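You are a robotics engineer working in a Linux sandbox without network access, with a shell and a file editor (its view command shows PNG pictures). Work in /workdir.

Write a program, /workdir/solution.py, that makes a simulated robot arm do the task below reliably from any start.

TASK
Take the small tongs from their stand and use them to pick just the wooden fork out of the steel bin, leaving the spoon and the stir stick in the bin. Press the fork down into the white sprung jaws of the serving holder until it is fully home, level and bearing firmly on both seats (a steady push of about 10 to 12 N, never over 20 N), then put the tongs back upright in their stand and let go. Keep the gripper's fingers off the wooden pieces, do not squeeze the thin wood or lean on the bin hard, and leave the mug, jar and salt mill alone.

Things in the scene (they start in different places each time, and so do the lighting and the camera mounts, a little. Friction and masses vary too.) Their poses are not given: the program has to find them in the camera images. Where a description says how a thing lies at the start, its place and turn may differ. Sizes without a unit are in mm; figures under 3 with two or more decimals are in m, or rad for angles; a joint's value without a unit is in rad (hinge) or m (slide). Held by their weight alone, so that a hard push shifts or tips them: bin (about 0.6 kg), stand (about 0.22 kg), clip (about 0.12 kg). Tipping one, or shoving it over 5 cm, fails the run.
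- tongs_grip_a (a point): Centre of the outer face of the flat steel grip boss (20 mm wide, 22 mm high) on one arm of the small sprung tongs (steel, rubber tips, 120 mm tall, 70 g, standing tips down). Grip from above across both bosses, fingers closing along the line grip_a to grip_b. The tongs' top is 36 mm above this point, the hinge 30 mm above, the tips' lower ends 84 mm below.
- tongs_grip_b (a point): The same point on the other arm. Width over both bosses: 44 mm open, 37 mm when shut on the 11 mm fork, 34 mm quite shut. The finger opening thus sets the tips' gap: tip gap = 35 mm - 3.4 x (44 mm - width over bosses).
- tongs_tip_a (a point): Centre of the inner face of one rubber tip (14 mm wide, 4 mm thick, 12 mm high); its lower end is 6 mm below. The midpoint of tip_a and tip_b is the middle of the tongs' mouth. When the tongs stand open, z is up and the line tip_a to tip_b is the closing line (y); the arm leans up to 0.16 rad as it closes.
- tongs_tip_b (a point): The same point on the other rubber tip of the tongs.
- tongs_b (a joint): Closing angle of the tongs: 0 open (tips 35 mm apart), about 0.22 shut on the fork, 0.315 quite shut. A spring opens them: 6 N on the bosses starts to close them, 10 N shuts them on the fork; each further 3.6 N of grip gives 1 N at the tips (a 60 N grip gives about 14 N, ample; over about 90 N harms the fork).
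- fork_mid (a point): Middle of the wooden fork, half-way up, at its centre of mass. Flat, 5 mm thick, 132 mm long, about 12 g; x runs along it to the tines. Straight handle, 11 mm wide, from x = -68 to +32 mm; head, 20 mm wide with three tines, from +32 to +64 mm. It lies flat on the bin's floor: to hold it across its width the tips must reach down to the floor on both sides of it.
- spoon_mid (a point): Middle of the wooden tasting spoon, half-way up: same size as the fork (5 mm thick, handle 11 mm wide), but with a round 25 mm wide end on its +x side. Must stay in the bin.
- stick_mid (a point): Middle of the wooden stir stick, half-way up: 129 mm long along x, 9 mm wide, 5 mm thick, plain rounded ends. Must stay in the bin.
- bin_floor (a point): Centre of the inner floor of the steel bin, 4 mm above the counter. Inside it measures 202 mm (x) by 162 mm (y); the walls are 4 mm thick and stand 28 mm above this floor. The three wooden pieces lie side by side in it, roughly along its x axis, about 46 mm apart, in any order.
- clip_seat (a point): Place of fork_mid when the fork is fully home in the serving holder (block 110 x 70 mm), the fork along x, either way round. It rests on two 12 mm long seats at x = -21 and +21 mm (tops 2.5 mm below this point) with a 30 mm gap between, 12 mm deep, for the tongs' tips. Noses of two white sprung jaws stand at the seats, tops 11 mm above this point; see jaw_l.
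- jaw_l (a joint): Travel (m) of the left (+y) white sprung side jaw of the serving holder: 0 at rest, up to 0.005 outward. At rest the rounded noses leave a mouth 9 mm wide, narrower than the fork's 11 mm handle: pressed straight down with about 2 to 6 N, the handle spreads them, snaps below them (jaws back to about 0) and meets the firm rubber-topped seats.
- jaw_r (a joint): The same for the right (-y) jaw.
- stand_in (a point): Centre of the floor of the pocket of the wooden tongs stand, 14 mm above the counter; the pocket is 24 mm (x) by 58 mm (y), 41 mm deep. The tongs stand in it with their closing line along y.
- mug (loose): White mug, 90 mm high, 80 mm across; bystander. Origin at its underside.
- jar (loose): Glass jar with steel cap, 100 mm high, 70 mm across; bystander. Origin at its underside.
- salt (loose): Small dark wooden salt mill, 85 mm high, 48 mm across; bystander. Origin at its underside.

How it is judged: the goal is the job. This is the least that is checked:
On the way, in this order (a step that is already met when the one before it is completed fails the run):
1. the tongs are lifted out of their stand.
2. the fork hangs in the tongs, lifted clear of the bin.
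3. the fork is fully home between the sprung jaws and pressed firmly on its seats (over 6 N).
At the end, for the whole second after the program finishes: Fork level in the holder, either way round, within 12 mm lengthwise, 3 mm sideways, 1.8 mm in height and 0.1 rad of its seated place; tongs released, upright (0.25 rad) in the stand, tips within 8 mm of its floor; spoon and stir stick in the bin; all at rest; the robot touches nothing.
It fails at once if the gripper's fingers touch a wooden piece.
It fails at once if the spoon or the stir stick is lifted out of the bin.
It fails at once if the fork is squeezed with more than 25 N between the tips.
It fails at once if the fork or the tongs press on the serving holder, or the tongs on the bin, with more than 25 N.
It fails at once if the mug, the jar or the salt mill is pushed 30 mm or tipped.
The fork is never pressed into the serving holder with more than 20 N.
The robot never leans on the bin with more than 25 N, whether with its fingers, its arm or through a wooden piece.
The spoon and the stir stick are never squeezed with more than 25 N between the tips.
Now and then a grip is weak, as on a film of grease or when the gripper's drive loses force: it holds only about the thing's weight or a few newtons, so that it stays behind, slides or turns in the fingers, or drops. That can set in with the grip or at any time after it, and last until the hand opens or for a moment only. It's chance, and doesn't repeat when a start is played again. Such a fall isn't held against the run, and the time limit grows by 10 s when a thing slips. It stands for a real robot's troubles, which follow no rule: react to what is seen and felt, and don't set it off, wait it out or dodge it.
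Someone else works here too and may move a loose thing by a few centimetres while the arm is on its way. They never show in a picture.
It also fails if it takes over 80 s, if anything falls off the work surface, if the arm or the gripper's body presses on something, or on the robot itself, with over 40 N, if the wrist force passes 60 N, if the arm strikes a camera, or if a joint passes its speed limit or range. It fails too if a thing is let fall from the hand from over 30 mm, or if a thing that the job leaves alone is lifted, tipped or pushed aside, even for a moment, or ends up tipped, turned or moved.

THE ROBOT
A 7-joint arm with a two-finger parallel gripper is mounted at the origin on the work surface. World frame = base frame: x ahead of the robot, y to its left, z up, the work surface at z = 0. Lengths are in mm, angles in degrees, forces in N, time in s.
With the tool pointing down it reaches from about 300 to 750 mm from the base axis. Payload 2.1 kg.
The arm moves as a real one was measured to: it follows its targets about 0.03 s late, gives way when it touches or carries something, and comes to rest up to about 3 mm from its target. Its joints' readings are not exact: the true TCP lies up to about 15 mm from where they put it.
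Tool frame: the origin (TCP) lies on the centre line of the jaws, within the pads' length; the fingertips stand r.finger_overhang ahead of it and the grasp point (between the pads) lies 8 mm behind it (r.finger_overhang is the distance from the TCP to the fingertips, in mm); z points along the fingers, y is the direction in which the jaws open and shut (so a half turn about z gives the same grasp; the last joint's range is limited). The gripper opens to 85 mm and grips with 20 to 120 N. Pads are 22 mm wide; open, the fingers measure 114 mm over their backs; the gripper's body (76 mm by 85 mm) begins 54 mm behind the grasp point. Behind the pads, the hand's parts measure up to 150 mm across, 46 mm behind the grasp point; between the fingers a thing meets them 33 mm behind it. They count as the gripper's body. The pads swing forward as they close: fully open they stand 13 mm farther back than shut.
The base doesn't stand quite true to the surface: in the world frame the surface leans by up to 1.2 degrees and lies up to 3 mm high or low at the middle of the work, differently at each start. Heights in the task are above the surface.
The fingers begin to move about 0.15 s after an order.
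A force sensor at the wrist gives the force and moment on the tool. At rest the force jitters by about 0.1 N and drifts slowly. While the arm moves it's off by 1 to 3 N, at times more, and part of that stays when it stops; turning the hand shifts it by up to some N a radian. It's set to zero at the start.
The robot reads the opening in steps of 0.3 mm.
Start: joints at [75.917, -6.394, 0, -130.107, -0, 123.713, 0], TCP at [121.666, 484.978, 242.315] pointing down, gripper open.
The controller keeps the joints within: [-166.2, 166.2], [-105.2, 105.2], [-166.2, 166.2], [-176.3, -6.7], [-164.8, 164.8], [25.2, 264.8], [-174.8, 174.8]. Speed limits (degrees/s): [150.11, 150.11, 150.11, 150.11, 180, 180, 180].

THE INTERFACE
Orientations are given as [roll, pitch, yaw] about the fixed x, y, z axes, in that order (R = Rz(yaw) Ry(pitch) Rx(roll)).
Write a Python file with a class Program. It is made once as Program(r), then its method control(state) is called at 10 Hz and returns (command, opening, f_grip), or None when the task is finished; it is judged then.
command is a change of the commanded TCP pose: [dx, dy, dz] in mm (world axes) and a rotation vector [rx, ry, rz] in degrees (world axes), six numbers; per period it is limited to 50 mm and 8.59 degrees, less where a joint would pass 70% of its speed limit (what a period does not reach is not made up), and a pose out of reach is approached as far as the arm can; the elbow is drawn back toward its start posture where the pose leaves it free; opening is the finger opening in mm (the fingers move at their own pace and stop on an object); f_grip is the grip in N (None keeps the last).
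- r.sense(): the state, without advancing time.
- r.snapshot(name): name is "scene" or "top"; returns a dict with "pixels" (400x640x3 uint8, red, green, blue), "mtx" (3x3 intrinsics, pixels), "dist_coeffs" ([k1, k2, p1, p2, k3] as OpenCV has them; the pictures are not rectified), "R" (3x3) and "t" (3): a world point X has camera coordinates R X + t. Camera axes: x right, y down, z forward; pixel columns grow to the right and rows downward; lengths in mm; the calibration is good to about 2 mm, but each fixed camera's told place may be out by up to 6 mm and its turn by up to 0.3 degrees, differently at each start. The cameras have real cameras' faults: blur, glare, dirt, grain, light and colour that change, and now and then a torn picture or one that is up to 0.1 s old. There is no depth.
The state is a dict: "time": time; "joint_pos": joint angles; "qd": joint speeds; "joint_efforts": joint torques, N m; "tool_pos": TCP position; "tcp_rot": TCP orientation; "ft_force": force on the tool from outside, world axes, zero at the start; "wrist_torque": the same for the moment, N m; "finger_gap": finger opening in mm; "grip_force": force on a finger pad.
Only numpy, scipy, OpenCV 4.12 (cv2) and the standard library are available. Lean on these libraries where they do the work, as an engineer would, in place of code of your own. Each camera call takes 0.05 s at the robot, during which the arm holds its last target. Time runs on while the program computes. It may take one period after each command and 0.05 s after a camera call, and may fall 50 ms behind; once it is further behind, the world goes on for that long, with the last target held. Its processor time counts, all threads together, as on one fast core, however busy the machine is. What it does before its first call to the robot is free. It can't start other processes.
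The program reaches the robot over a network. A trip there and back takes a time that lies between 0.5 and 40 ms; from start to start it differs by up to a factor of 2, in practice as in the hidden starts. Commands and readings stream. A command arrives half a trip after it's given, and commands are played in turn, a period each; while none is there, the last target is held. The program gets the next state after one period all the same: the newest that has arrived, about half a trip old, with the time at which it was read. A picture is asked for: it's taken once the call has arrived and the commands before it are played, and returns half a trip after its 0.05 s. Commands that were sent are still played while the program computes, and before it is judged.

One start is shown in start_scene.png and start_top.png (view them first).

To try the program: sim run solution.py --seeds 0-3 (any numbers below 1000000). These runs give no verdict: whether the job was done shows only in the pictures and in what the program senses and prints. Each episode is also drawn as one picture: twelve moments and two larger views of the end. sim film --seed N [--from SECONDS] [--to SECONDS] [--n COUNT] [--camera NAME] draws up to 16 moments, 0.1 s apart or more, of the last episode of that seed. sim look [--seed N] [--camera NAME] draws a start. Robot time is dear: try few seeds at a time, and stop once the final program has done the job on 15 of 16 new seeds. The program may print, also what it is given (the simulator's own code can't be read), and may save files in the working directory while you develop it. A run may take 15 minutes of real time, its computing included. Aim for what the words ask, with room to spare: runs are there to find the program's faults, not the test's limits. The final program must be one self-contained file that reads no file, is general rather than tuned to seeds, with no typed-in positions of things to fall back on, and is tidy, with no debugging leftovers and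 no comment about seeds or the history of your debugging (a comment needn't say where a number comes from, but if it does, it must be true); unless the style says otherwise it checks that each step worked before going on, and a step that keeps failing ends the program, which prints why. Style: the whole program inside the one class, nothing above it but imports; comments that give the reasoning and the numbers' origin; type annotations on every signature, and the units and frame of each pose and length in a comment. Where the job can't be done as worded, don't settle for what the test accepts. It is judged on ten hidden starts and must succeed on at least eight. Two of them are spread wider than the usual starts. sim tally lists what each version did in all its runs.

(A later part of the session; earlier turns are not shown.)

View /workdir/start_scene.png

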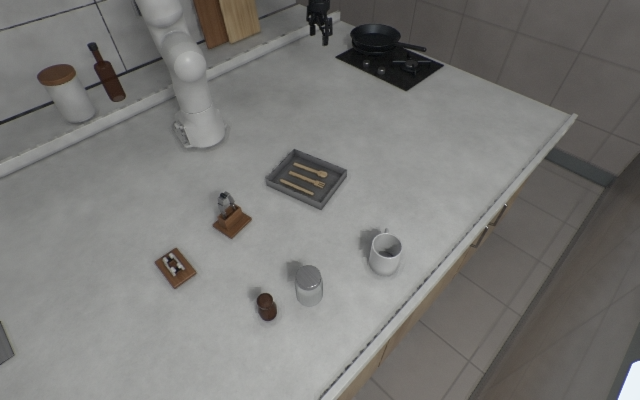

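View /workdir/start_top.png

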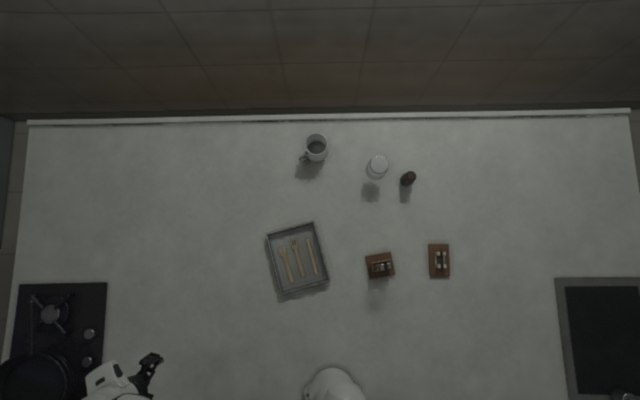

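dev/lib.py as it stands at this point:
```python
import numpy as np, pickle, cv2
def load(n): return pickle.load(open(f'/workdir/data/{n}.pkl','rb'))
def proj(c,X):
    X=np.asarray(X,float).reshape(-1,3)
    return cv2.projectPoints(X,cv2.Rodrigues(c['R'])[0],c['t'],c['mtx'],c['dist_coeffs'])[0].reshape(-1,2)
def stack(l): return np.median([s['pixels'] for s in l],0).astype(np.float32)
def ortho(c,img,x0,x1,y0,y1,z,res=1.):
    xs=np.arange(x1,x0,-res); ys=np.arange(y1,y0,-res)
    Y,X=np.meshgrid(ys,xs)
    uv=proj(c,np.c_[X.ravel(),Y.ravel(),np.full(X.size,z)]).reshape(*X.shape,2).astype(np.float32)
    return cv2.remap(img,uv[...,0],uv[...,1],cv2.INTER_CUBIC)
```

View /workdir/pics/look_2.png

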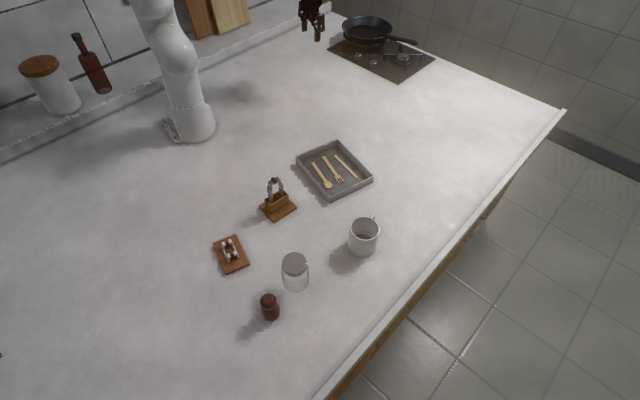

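```bash
cd /workdir/dev; cat > v3.py <<'E'
from lib import *
def norm(im):
    sm=cv2.resize(np.clip(im,0,255).astype('u1'),None,fx=.25,fy=.25,interpolation=cv2.INTER_AREA)
    bg=cv2.resize(cv2.GaussianBlur(cv2.medianBlur(sm,35).astype('f4'),(0,0),3),(640,400))
    return im/np.maximum(bg,10)
rows=[]
for i in (0,5,9,11):
    d=load(f's{i}'); r=[]
    for c in('top','scene'):
        n=norm(np.mean([s['pixels'] for s in d[c][:3]],0).astype('f4'))
        w=n[...,0]-n[...,2]
        u,v=proj(d[c][0],[560,0,0])[0].astype(int)
        r.append(cv2.resize(np.clip(60+w[v-70:v+70,u-150:u+150]*500,0,255),None,fx=3.2,fy=3.2,interpolation=cv2.INTER_NEAREST))
    rows.append(np.hstack(r))
cv2.imwrite('/workdir/pics/z.png',np.vstack(rows).astype('u1'))
E
python3 v3.py
```

View /workdir/pics/z.png

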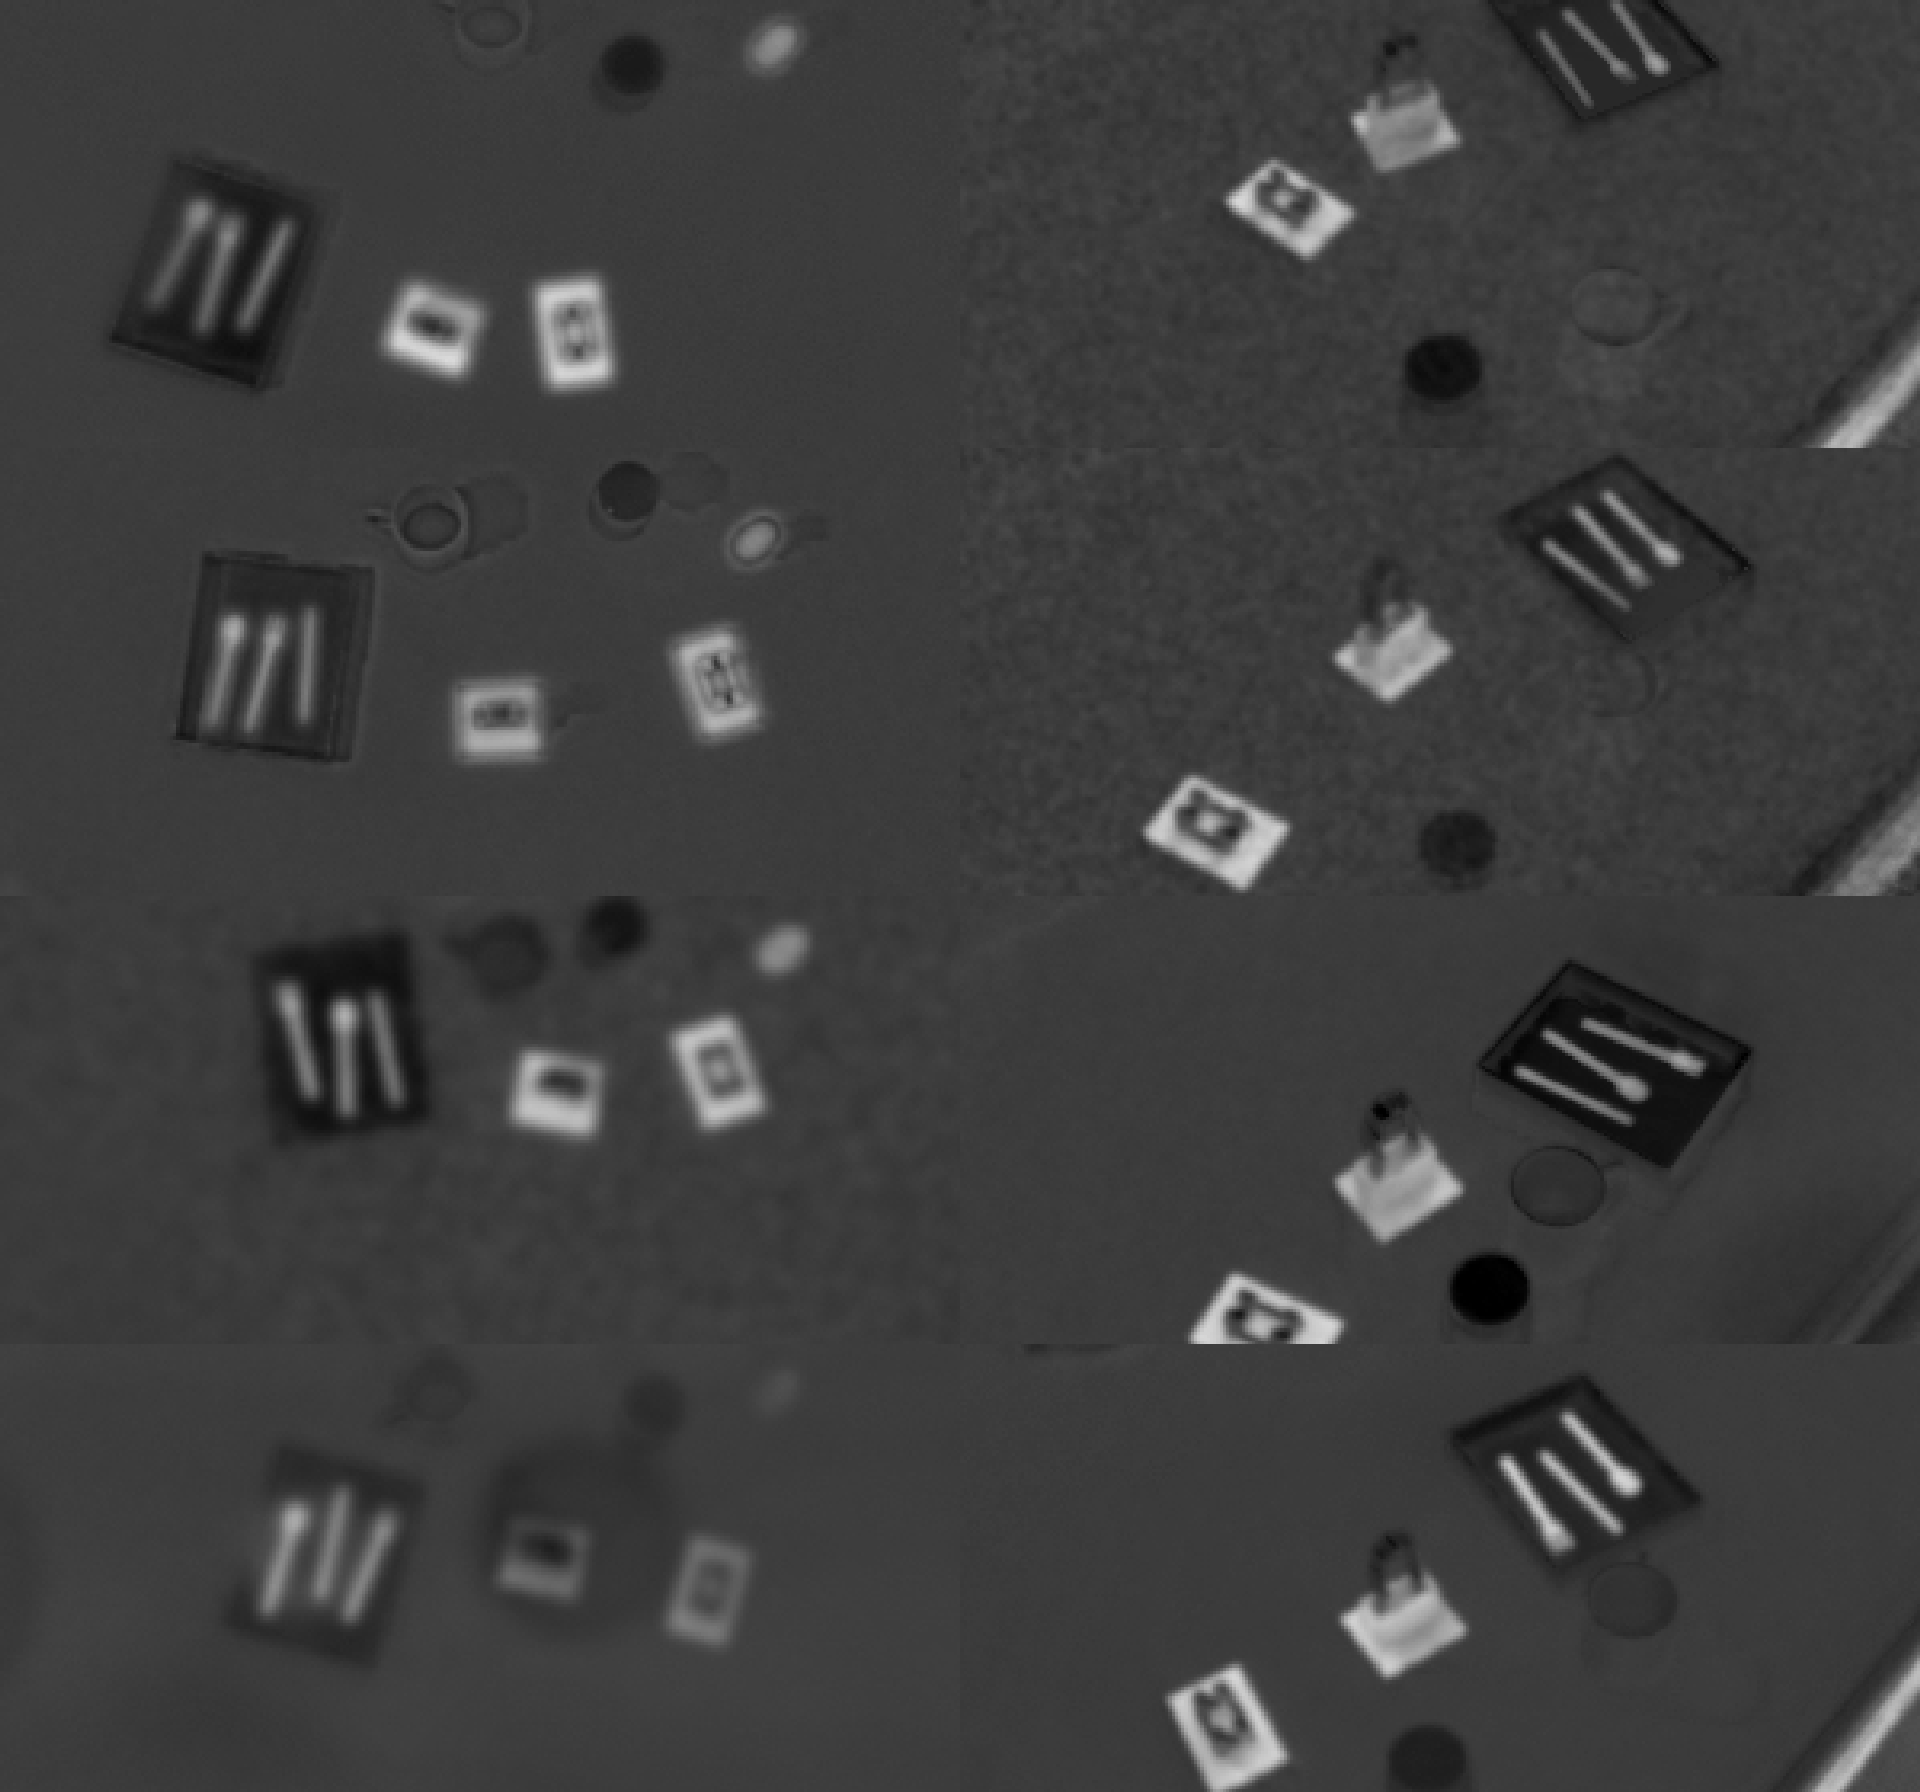

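```bash
cd /workdir/dev; cat > fit.py <<'E'
import os; os.environ['OPENBLAS_NUM_THREADS']='1'
from lib import *
from scipy.optimize import least_squares, approx_fprime
from scipy.spatial.transform import Rotation as Rot
cv2.setNumThreads(1)
def view(l):
    im=np.median([s['pixels'] for s in l],0).astype('f4') if len(l)>1 else l[0]['pixels'].astype('f4')
    sm=cv2.resize(im,None,fx=.25,fy=.25,interpolation=cv2.INTER_AREA).astype('u1')
    bg=cv2.resize(cv2.GaussianBlur(cv2.medianBlur(sm,35).astype('f4'),(0,0),3),(640,400))
    n=im/np.maximum(bg,10)
    v=dict(l[0]); v['n']=n; v['ch']=np.dstack([n@np.float32([.3,.59,.11]),n[...,0]-n[...,2]]); v['eye']=-v['R'].T@v['t']
    return v
Q=np.array([[1,-1,-1],[1,1,-1],[1,1,1],[1,-1,1]],float)
CUBE=np.array([np.roll(Q*[s,s,1],k,1) for k in range(3) for s in(1,-1)])/2
def box(m,c,s,rv=(0,0,0),faces=True):
    return (CUBE*s)@Rot.from_rotvec(rv,degrees=True).as_matrix().T+c, m*6+(np.arange(6) if faces else np.zeros(6,int))
def model(bs): return np.concatenate([b[0] for b in bs]),np.concatenate([b[1] for b in bs])
def place(m,p):
    return m[0]@Rot.from_euler('z',p[3],degrees=True).as_matrix().T+p[:3],m[1]
S=6
def cover(v,m,roi,labs):
    F,L=m; x0,y0,x1,y1=roi
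    uv=(proj(v,F).reshape(-1,4,2)-[x0-.5,y0-.5])*S-.5
    a=uv[:,2]-uv[:,0]; b=uv[:,3]-uv[:,1]
    vis=a[:,0]*b[:,1]-a[:,1]*b[:,0]<0
    h,w=y1-y0,x1-x0
    im=np.zeros((h*S,w*S),'u1'); P=np.round(uv*16).astype('i4'); li=np.searchsorted(labs,L)+1
    for i in np.flatnonzero(vis): cv2.fillConvexPoly(im,P[i],int(li[i]),8,4)
    K=len(labs)+1
    idx=(np.arange(h*S)//S*w*K)[:,None]+np.arange(w*S)//S*K
    return np.bincount((idx+im).ravel(),minlength=h*w*K).reshape(h,w,K).astype('f4')/S**2
class Prob:
    def __init__(s,v,m,margin=6,wl=.35):
        s.v=v; uv=proj(v,m[0]); s.roi=(*np.maximum(uv.min(0).astype(int)-margin,0),*np.minimum(uv.max(0).astype(int)+margin+1,[640,400]))
        s.labs=np.unique(m[1]); x0,y0,x1,y1=s.roi
        s.obs=v['ch'][y0:y1,x0:x1]
        c=cover(v,m,s.roi,s.labs)
        s.mask=cv2.dilate((c[...,0]<1).astype('u1'),cv2.getStructuringElement(2,(2*margin-1,)*2))>0
        s.w=(wl,1)
    def res(s,m,sig,img=False):
        c=cover(s.v,m,s.roi,s.labs); out=[];pr=[]
        for k in(0,1):
            A=cv2.GaussianBlur(c,(11,11),sig[k])[s.mask].astype(float); y=s.obs[...,k][s.mask]
            col=np.linalg.solve(A.T@A+1e-3*np.eye(A.shape[1]),A.T@y)
            out.append((A@col-y)*s.w[k])
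            if img:
                p=s.obs[...,k].copy(); p[s.mask]=A@col; pr.append(p)
        if img: return np.hstack([s.obs[...,0]*170,pr[0]*170,s.obs[...,1]*500+60,pr[1]*500+60])
        return np.concatenate(out)
def solve(f,x0,step,n=12):
    step=np.array(step,float)
    r=least_squares(f,x0,jac=lambda x:approx_fprime(x,f,step),x_scale=step,loss='soft_l1',f_scale=.02,max_nfev=n,ftol=1e-3)
    return r.x,r.cost
def back(v,uv,z):
    n=cv2.undistortPoints(np.array(uv,float).reshape(-1,1,2),v['mtx'],v['dist_coeffs']).reshape(-1,2)
    d=np.c_[n,np.ones(len(n))]@v['R']; return v['eye']+d*((z-v['eye'][2])/d[:,2:])
def order(bs,eye): return sorted(bs,key=lambda b:-np.linalg.norm(b[0].mean((0,1))-eye))
def stand(d):
    px,py,ph,wx,wy,aw=d
    bs=[box(0,[0,0,ph/2],[px,py,ph]),box(1,[0,0,(55+ph)/2],[wx,wy,55-ph]),box(2,[0,0,55],[24,58,.01],faces=False)]
    for s in(1,-1):
        bs+=[box(3,[0,s*18.5,71],[aw,3,32]),box(3,[0,s*19,98],[20,6,22]),box(3,[0,s*11.5,119],[aw,3,23],(s*35,0,0))]
    bs+=[box(4,[0,0,128],[20,11,11],faces=False)]
    return model(bs)
def holder(d):
    h,sz,ry,rw,rz,nx,ny,nw,rl=d
    bs=[box(0,[0,0,h/2],[110,70,h])]
    def side(s): return [box(2,[0,s*ry,rz],[rl,rw,6])]+[box(3,[x,s*ny,sz+7],[nx,nw,8]) for x in(-21,21)]
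    bs+=side(1)[:1]+[box(1,[x,0,(h+sz-2.5)/2],[12,16,sz-2.5-h],faces=False) for x in(-21,21)]+side(1)[1:]+side(-1)
    return model(bs)
def tile(ims,name,z=4,cols=2):
    H=max(i.shape[0] for i in ims);W=max(i.shape[1] for i in ims)
    ims=[np.pad(i,((0,H-i.shape[0]),(0,W-i.shape[1]))+((0,0),)*(i.ndim-2)) for i in ims]
    while len(ims)%cols: ims.append(ims[0]*0)
    o=np.vstack([np.hstack(ims[k:k+cols]) for k in range(0,len(ims),cols)])
    if o.ndim==3:o=o[...,::-1]
    cv2.imwrite(f'/workdir/pics/{name}.png',cv2.resize(np.clip(o,0,255).astype('u1'),None,fx=z,fy=z,interpolation=cv2.INTER_CUBIC))
E
cat > c1.py <<'E'
from fit import *
import time
D={'s':np.array([76,90,10,36,70,14.]),'h':np.array([12,26.5,16,5,26,11,9,9,54.])}; M={'s':stand,'h':holder}
P={'s':[],'h':[]}
for i in range(11):
    d=load(f's{i}'); V={c:view(d[c][:5]) for c in('top','scene')}
    o=ortho(V['top'],V['top']['ch'][...,1],350,720,-480,100,10,2)
    m=cv2.morphologyEx((o>.12).astype('u1'),cv2.MORPH_OPEN,np.ones((3,3)))
    cs=[cv2.minAreaRect(c) for c in cv2.findContours(m,0,1)[0] if cv2.contourArea(c)>1200]
    cs.sort(key=lambda r:r[0][0])
    for k,r in zip('sh',cs):
        p=np.array([720-2*r[0][1],100-2*r[0][0],-((r[2]+45)%90-45),1,1.5])
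        for c in V:
            m=M[k](D[k]); x=p
            for it in range(2):
                pr=Prob(V[c],place(m,[x[0],x[1],0,x[2]]))
                x,cost=solve(lambda x:pr.res(place(m,[x[0],x[1],0,x[2]]),x[3:]),x,[.7,.7,1,.1,.1])
            print(i,k,c,x.round(1),round(cost,2)); P[k].append([pr,x])
for k in 'sh':
  for it in range(4):
    def f(d):
        m=M[k](d); return np.concatenate([pr.res(place(m,[x[0],x[1],0,x[2]]),x[3:]) for pr,x in P[k]])
    D[k],c=solve(f,D[k],[.7]*len(D[k]),6); print(k,D[k].round(1),c)
    m=M[k](D[k])
    for q in P[k]:
        q[1],_=solve(lambda x:q[0].res(place(m,[x[0],x[1],0,x[2]]),x[3:]),q[1],[.7,.7,1,.1,.1])
  tile([pr.res(place(m,[x[0],x[1],0,x[2]]),x[3:],True) for pr,x in P[k][:10]],k)
print(np.array([np.r_[a[1][:3]-b[1][:3],c[1][:3]-d[1][:3]] for a,b,c,d in zip(P['s'][::2],P['s'][1::2],P['h'][::2],P['h'][1::2])]).round(1))
E
time python3 c1.py
```

View /workdir/pics/s.png

View /workdir/pics/h.png

```text
0 s top [451.8  47.3 -17.2   2.4   2.7] 0.73
0 s scene [446.6  50.3 -18.9   1.4   1.5] 0.78
0 h top [ 448.5 -100.8    8.9    1.     2.5] 0.43
0 h scene [445.4 -99.    8.7   1.1   1.6] 0.56
1 s top [485.6  23.   -9.6   2.6   3.3] 0.53
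1 s scene [495.8  14.   -9.1   1.3   1.4] 0.98
1 h top [ 523.  -187.    22.3    1.     2.5] 0.25
1 h scene [ 532.9 -195.3   20.9    1.     1.5] 0.48
2 s top [489.5 -30.4  -6.5   1.2   2.3] 0.51
2 s scene [482.1 -29.3  -5.6   1.2   1.4] 0.64
2 h top [ 516.7 -231.4  -18.3    1.1    2.5] 0.39
2 h scene [ 514.9 -230.6  -18.     1.4    1.5] 0.68
3 s top [ 621.2 -335.4  -24.4   16.4    5.9] 1.09
3 s scene [ 622.5 -330.6  -22.1  349.9   61.1] 2.75
4 s top [ 461.9 -112.3    7.4    2.8    2.5] 0.2
4 s scene [ 455.3 -112.7    6.9    1.4    1.2] 0.64
4 h top [ 437.5 -299.8   -6.8    1.2    2.3] 0.26
4 h scene [ 428.7 -299.2   -7.     0.9    1.3] 0.38
6 s top [553.6 -25.2   5.4   1.8   2.3] 0.28
6 s scene [550.6 -24.3   5.4   1.2   1.3] 0.65
6 h top [ 589.7 -286.4  -15.9    1.     2.3] 0.3
6 h scene [ 588.6 -286.6  -16.5    1.1    1.3] 0.61
8 s top [519.5  32.9  16.6   3.1   2.6] 0.45
8 s scene [528.6  29.3  16.    1.9   1.5] 0.8
8 h top [ 494.  -188.3    5.1    1.1    2.3] 0.15
8 h scene [ 505.5 -189.9    5.     1.     1.4] 0.44
9 s top [ 618.7 -255.1   18.7    4.3    4.1] 1.01
9 s scene [ 616.1 -253.1   16.1  214.5    4.9] 2.95
10 s top [463.   13.9  13.2   2.5   2.8] 0.66
10 s scene [467.8  17.8  15.3   1.4   1.5] 0.92
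10 h top [ 484.2 -204.7    8.3    1.     2.3] 0.26
10 h scene [ 490.8 -203.1    7.4    1.1    1.6] 0.56
s [80.2 89.5 10.1 36.4 66.  13.3] 16.03372890613625
s [80.2 89.5 10.1 36.4 66.  13.3] 15.792908823205112
s [80.2 89.5 10.1 36.4 66.  13.3] 15.772772437815487
s [80.2 89.5 10.1 36.4 66.  13.3] 15.758486567687438
h [12.  27.8 14.   6.  24.  11.8  8.9  8.1 56.1] 5.37001090397701
h [12.  27.8 14.   6.  24.  11.8  8.9  8.1 56.1] 5.313835367815394
h [12.  27.8 14.   6.  24.  11.8  8.9  8.1 56.1] 5.310024459576017
h [12.  27.8 14.   6.  24.  11.8  8.9  8.1 56.1] 5.30925734119712
[[  6.3  -4.5   0.5   3.6  -1.3   0.3]
 [ -9.7   8.6  -0.  -10.1   8.5   1.5]
 [  5.4  -0.6  -1.2   1.9  -0.5  -0.2]
 [ -0.2  -5.3  -2.3   9.    0.    0.2]
 [  6.9  -0.9   0.5   1.1   0.2   0.5]
 [  2.5  -1.6   0.3 -11.7   2.    0.2]
 [ -9.2   3.7  -0.9  -6.6  -1.5   0.8]]

real	0m13.660s
user	0m13.118s
sys	0m0.229s
```

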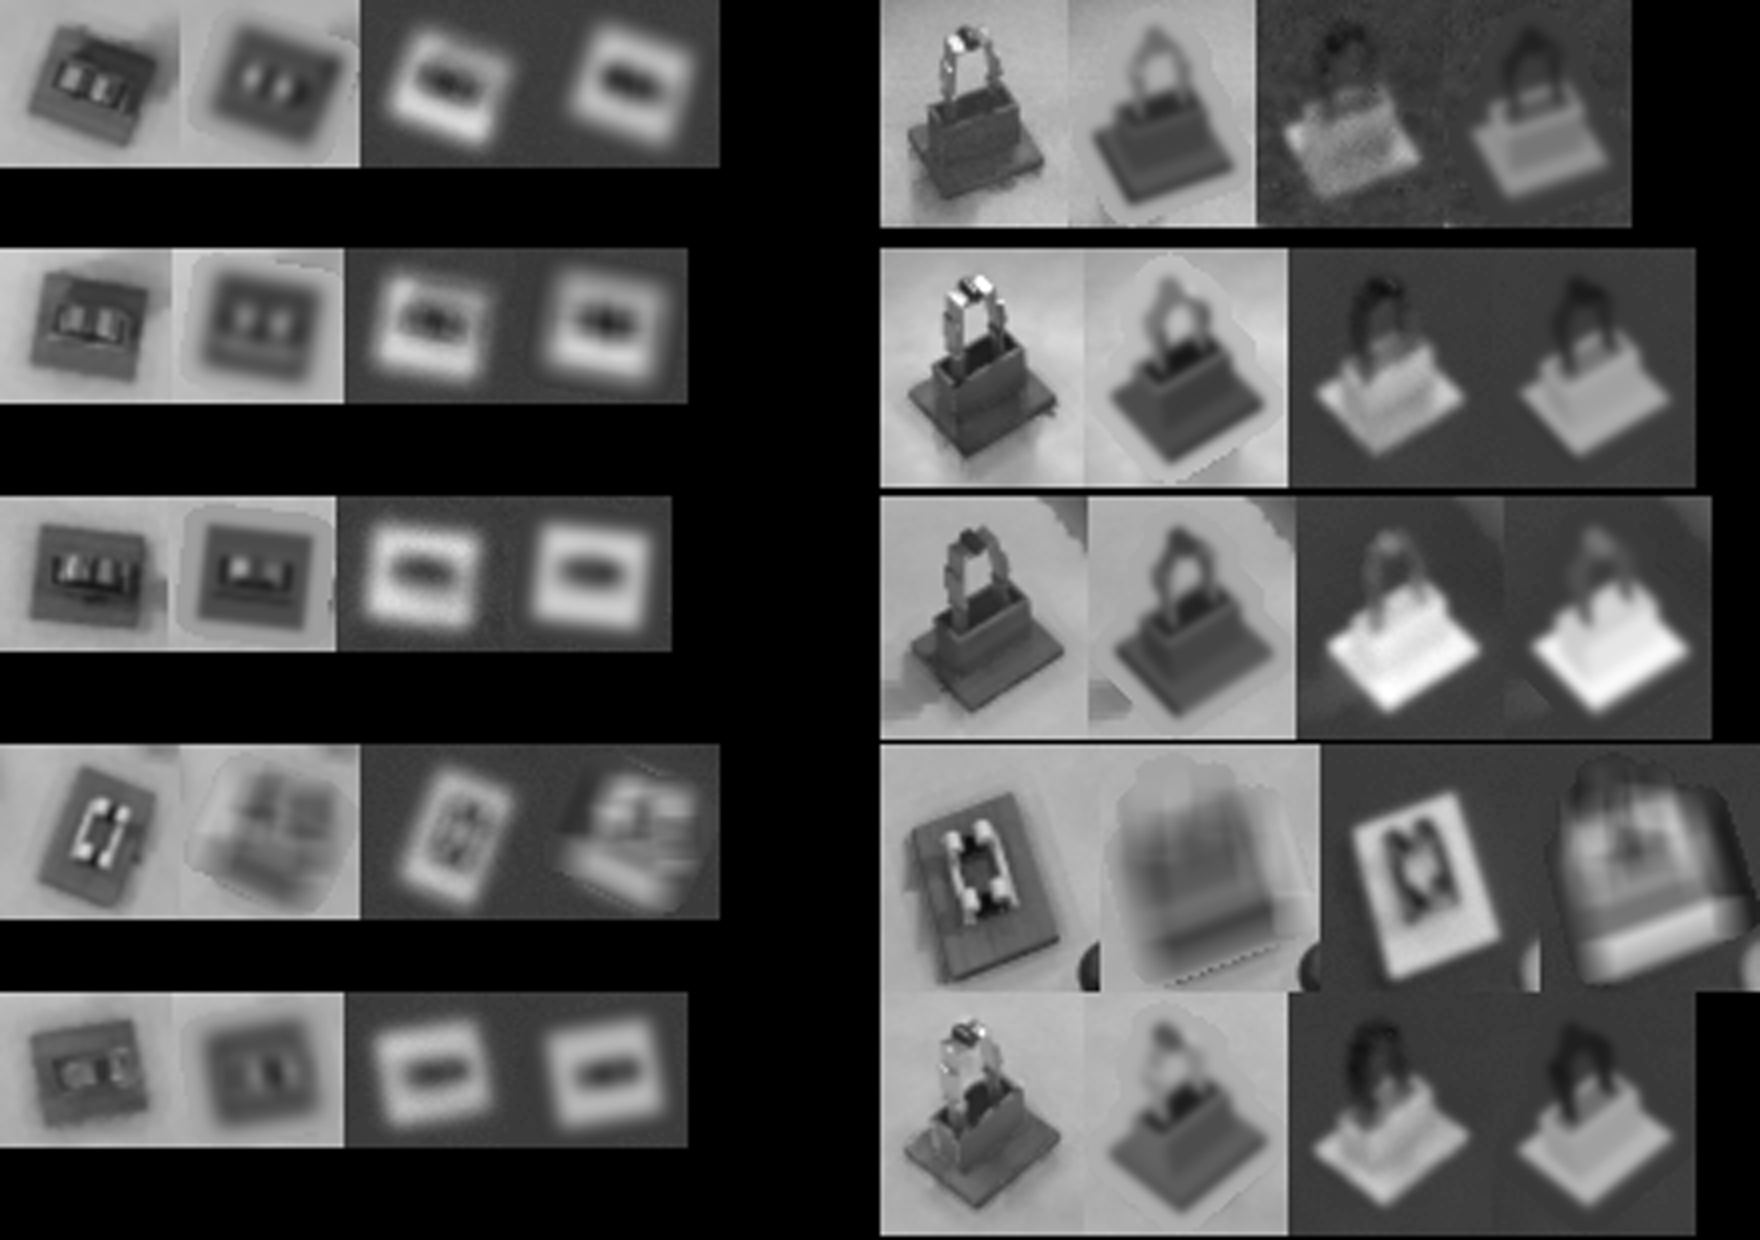

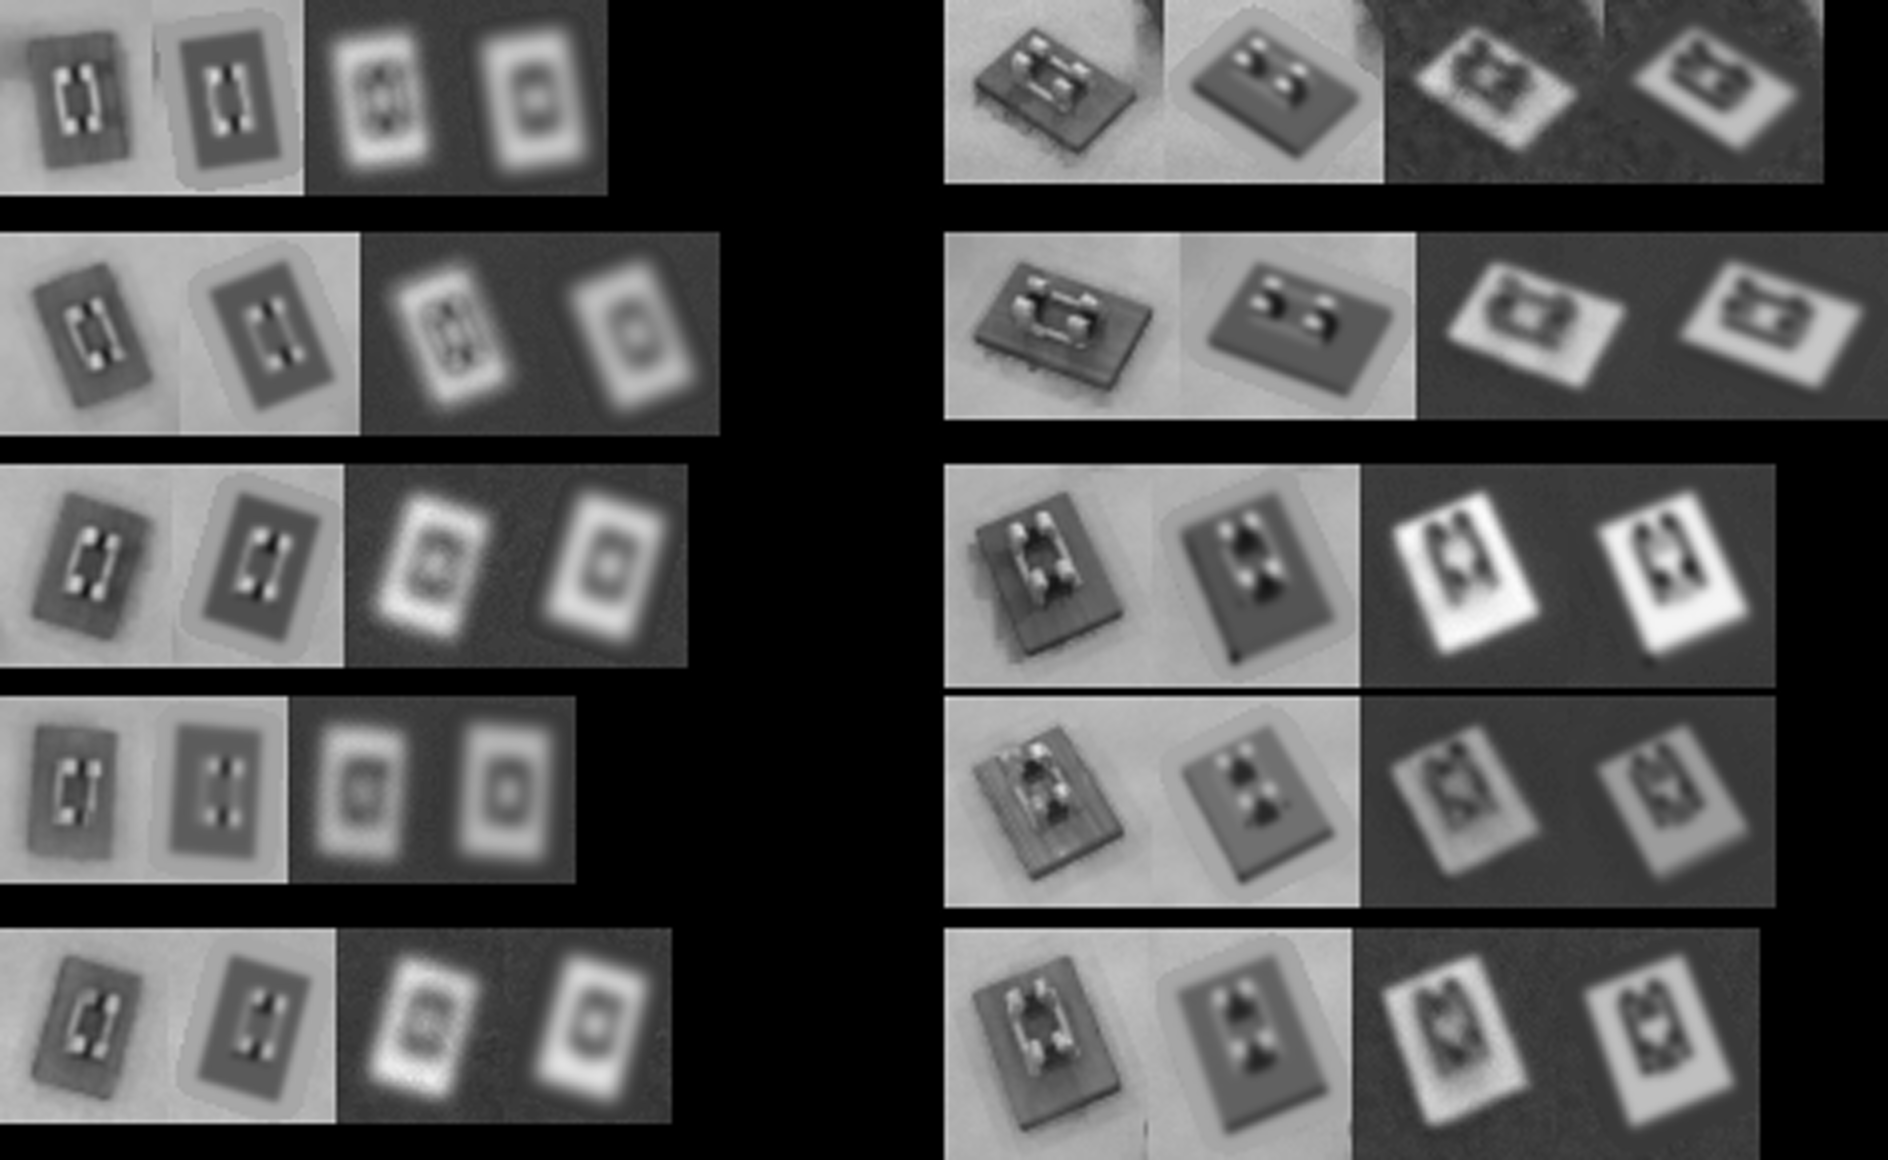

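```bash
cd /workdir/dev; cat > c2.py <<'E'
from fit import *
D={'s':np.array([80,90,10,36,68,14.]),'h':np.array([12,27.5,14,6,24,11.8,9,8,56.])}; M={'s':stand,'h':holder}
out=[]
for i in range(11):
    d=load(f's{i}'); V={c:view(d[c]) for c in('top','scene')}
    o=ortho(V['top'],V['top']['ch'][...,1],350,720,-480,100,10,2)
    m=cv2.morphologyEx((o>.09).astype('u1'),cv2.MORPH_OPEN,np.ones((3,3)))
    cs=[cv2.minAreaRect(c) for c in cv2.findContours(m,0,1)[0] if cv2.contourArea(c)>1300]
    cs.sort(key=lambda r:r[0][0])
    if len(cs)!=2: print('skip',i);continue
    for k,r in zip('sh',cs):
        p=np.array([720-2*r[0][1],100-2*r[0][0],-((r[2]+45)%90-45),1,1.5])
        for c in V:
            m=M[k](D[k]); x=p
            for it in range(2):
                pr=Prob(V[c],place(m,[x[0],x[1],0,x[2]]))
                x,cost=solve(lambda x:pr.res(place(m,[x[0],x[1],0,x[2]]),x[3:]),x,[.7,.7,1,.1,.1])
            out.append((i,k,c,x,V[c]))
pickle.dump(out,open('../data/fits.pkl','wb'))
ims=[]
for cam in('top','scene'):
 for z in (12,18,24,30,36):
  acc=[]
  for i,k,c,x,v in out:
    if k!='h' or c!=cam: continue
    Y,X=np.meshgrid(np.arange(40,-40,-.25),np.arange(60,-60,-.25))
    for s in (1,-1) if cam=='top' else (1,):
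      W=place((np.c_[s*X.ravel(),s*Y.ravel(),np.full(X.size,z)],0),[x[0],x[1],0,x[2]])[0]
      uv=proj(v,W).reshape(*X.shape,2).astype('f4')
      acc.append(cv2.remap(v['n'],uv[...,0],uv[...,1],cv2.INTER_LANCZOS4))
  a=np.mean(acc,0); a=a+1.2*(a-cv2.GaussianBlur(a,(0,0),10)); a*=180
  a[::40,::4]=(255,0,0);a[::4,::40]=(255,0,0)
  ims.append(a)
tile(ims,'z',1.2,5)
ims=[]
for i,k,c,x,v in out:
    if k=='h' and c=='scene':
        u,w=proj(v,[x[0],x[1],20])[0].astype(int); ims.append(v['n'][w-19:w+19,u-19:u+19]*190)
tile(ims,'h',10,5)
E
python3 c2.py
```

View /workdir/pics/z.png

View /workdir/pics/h.png

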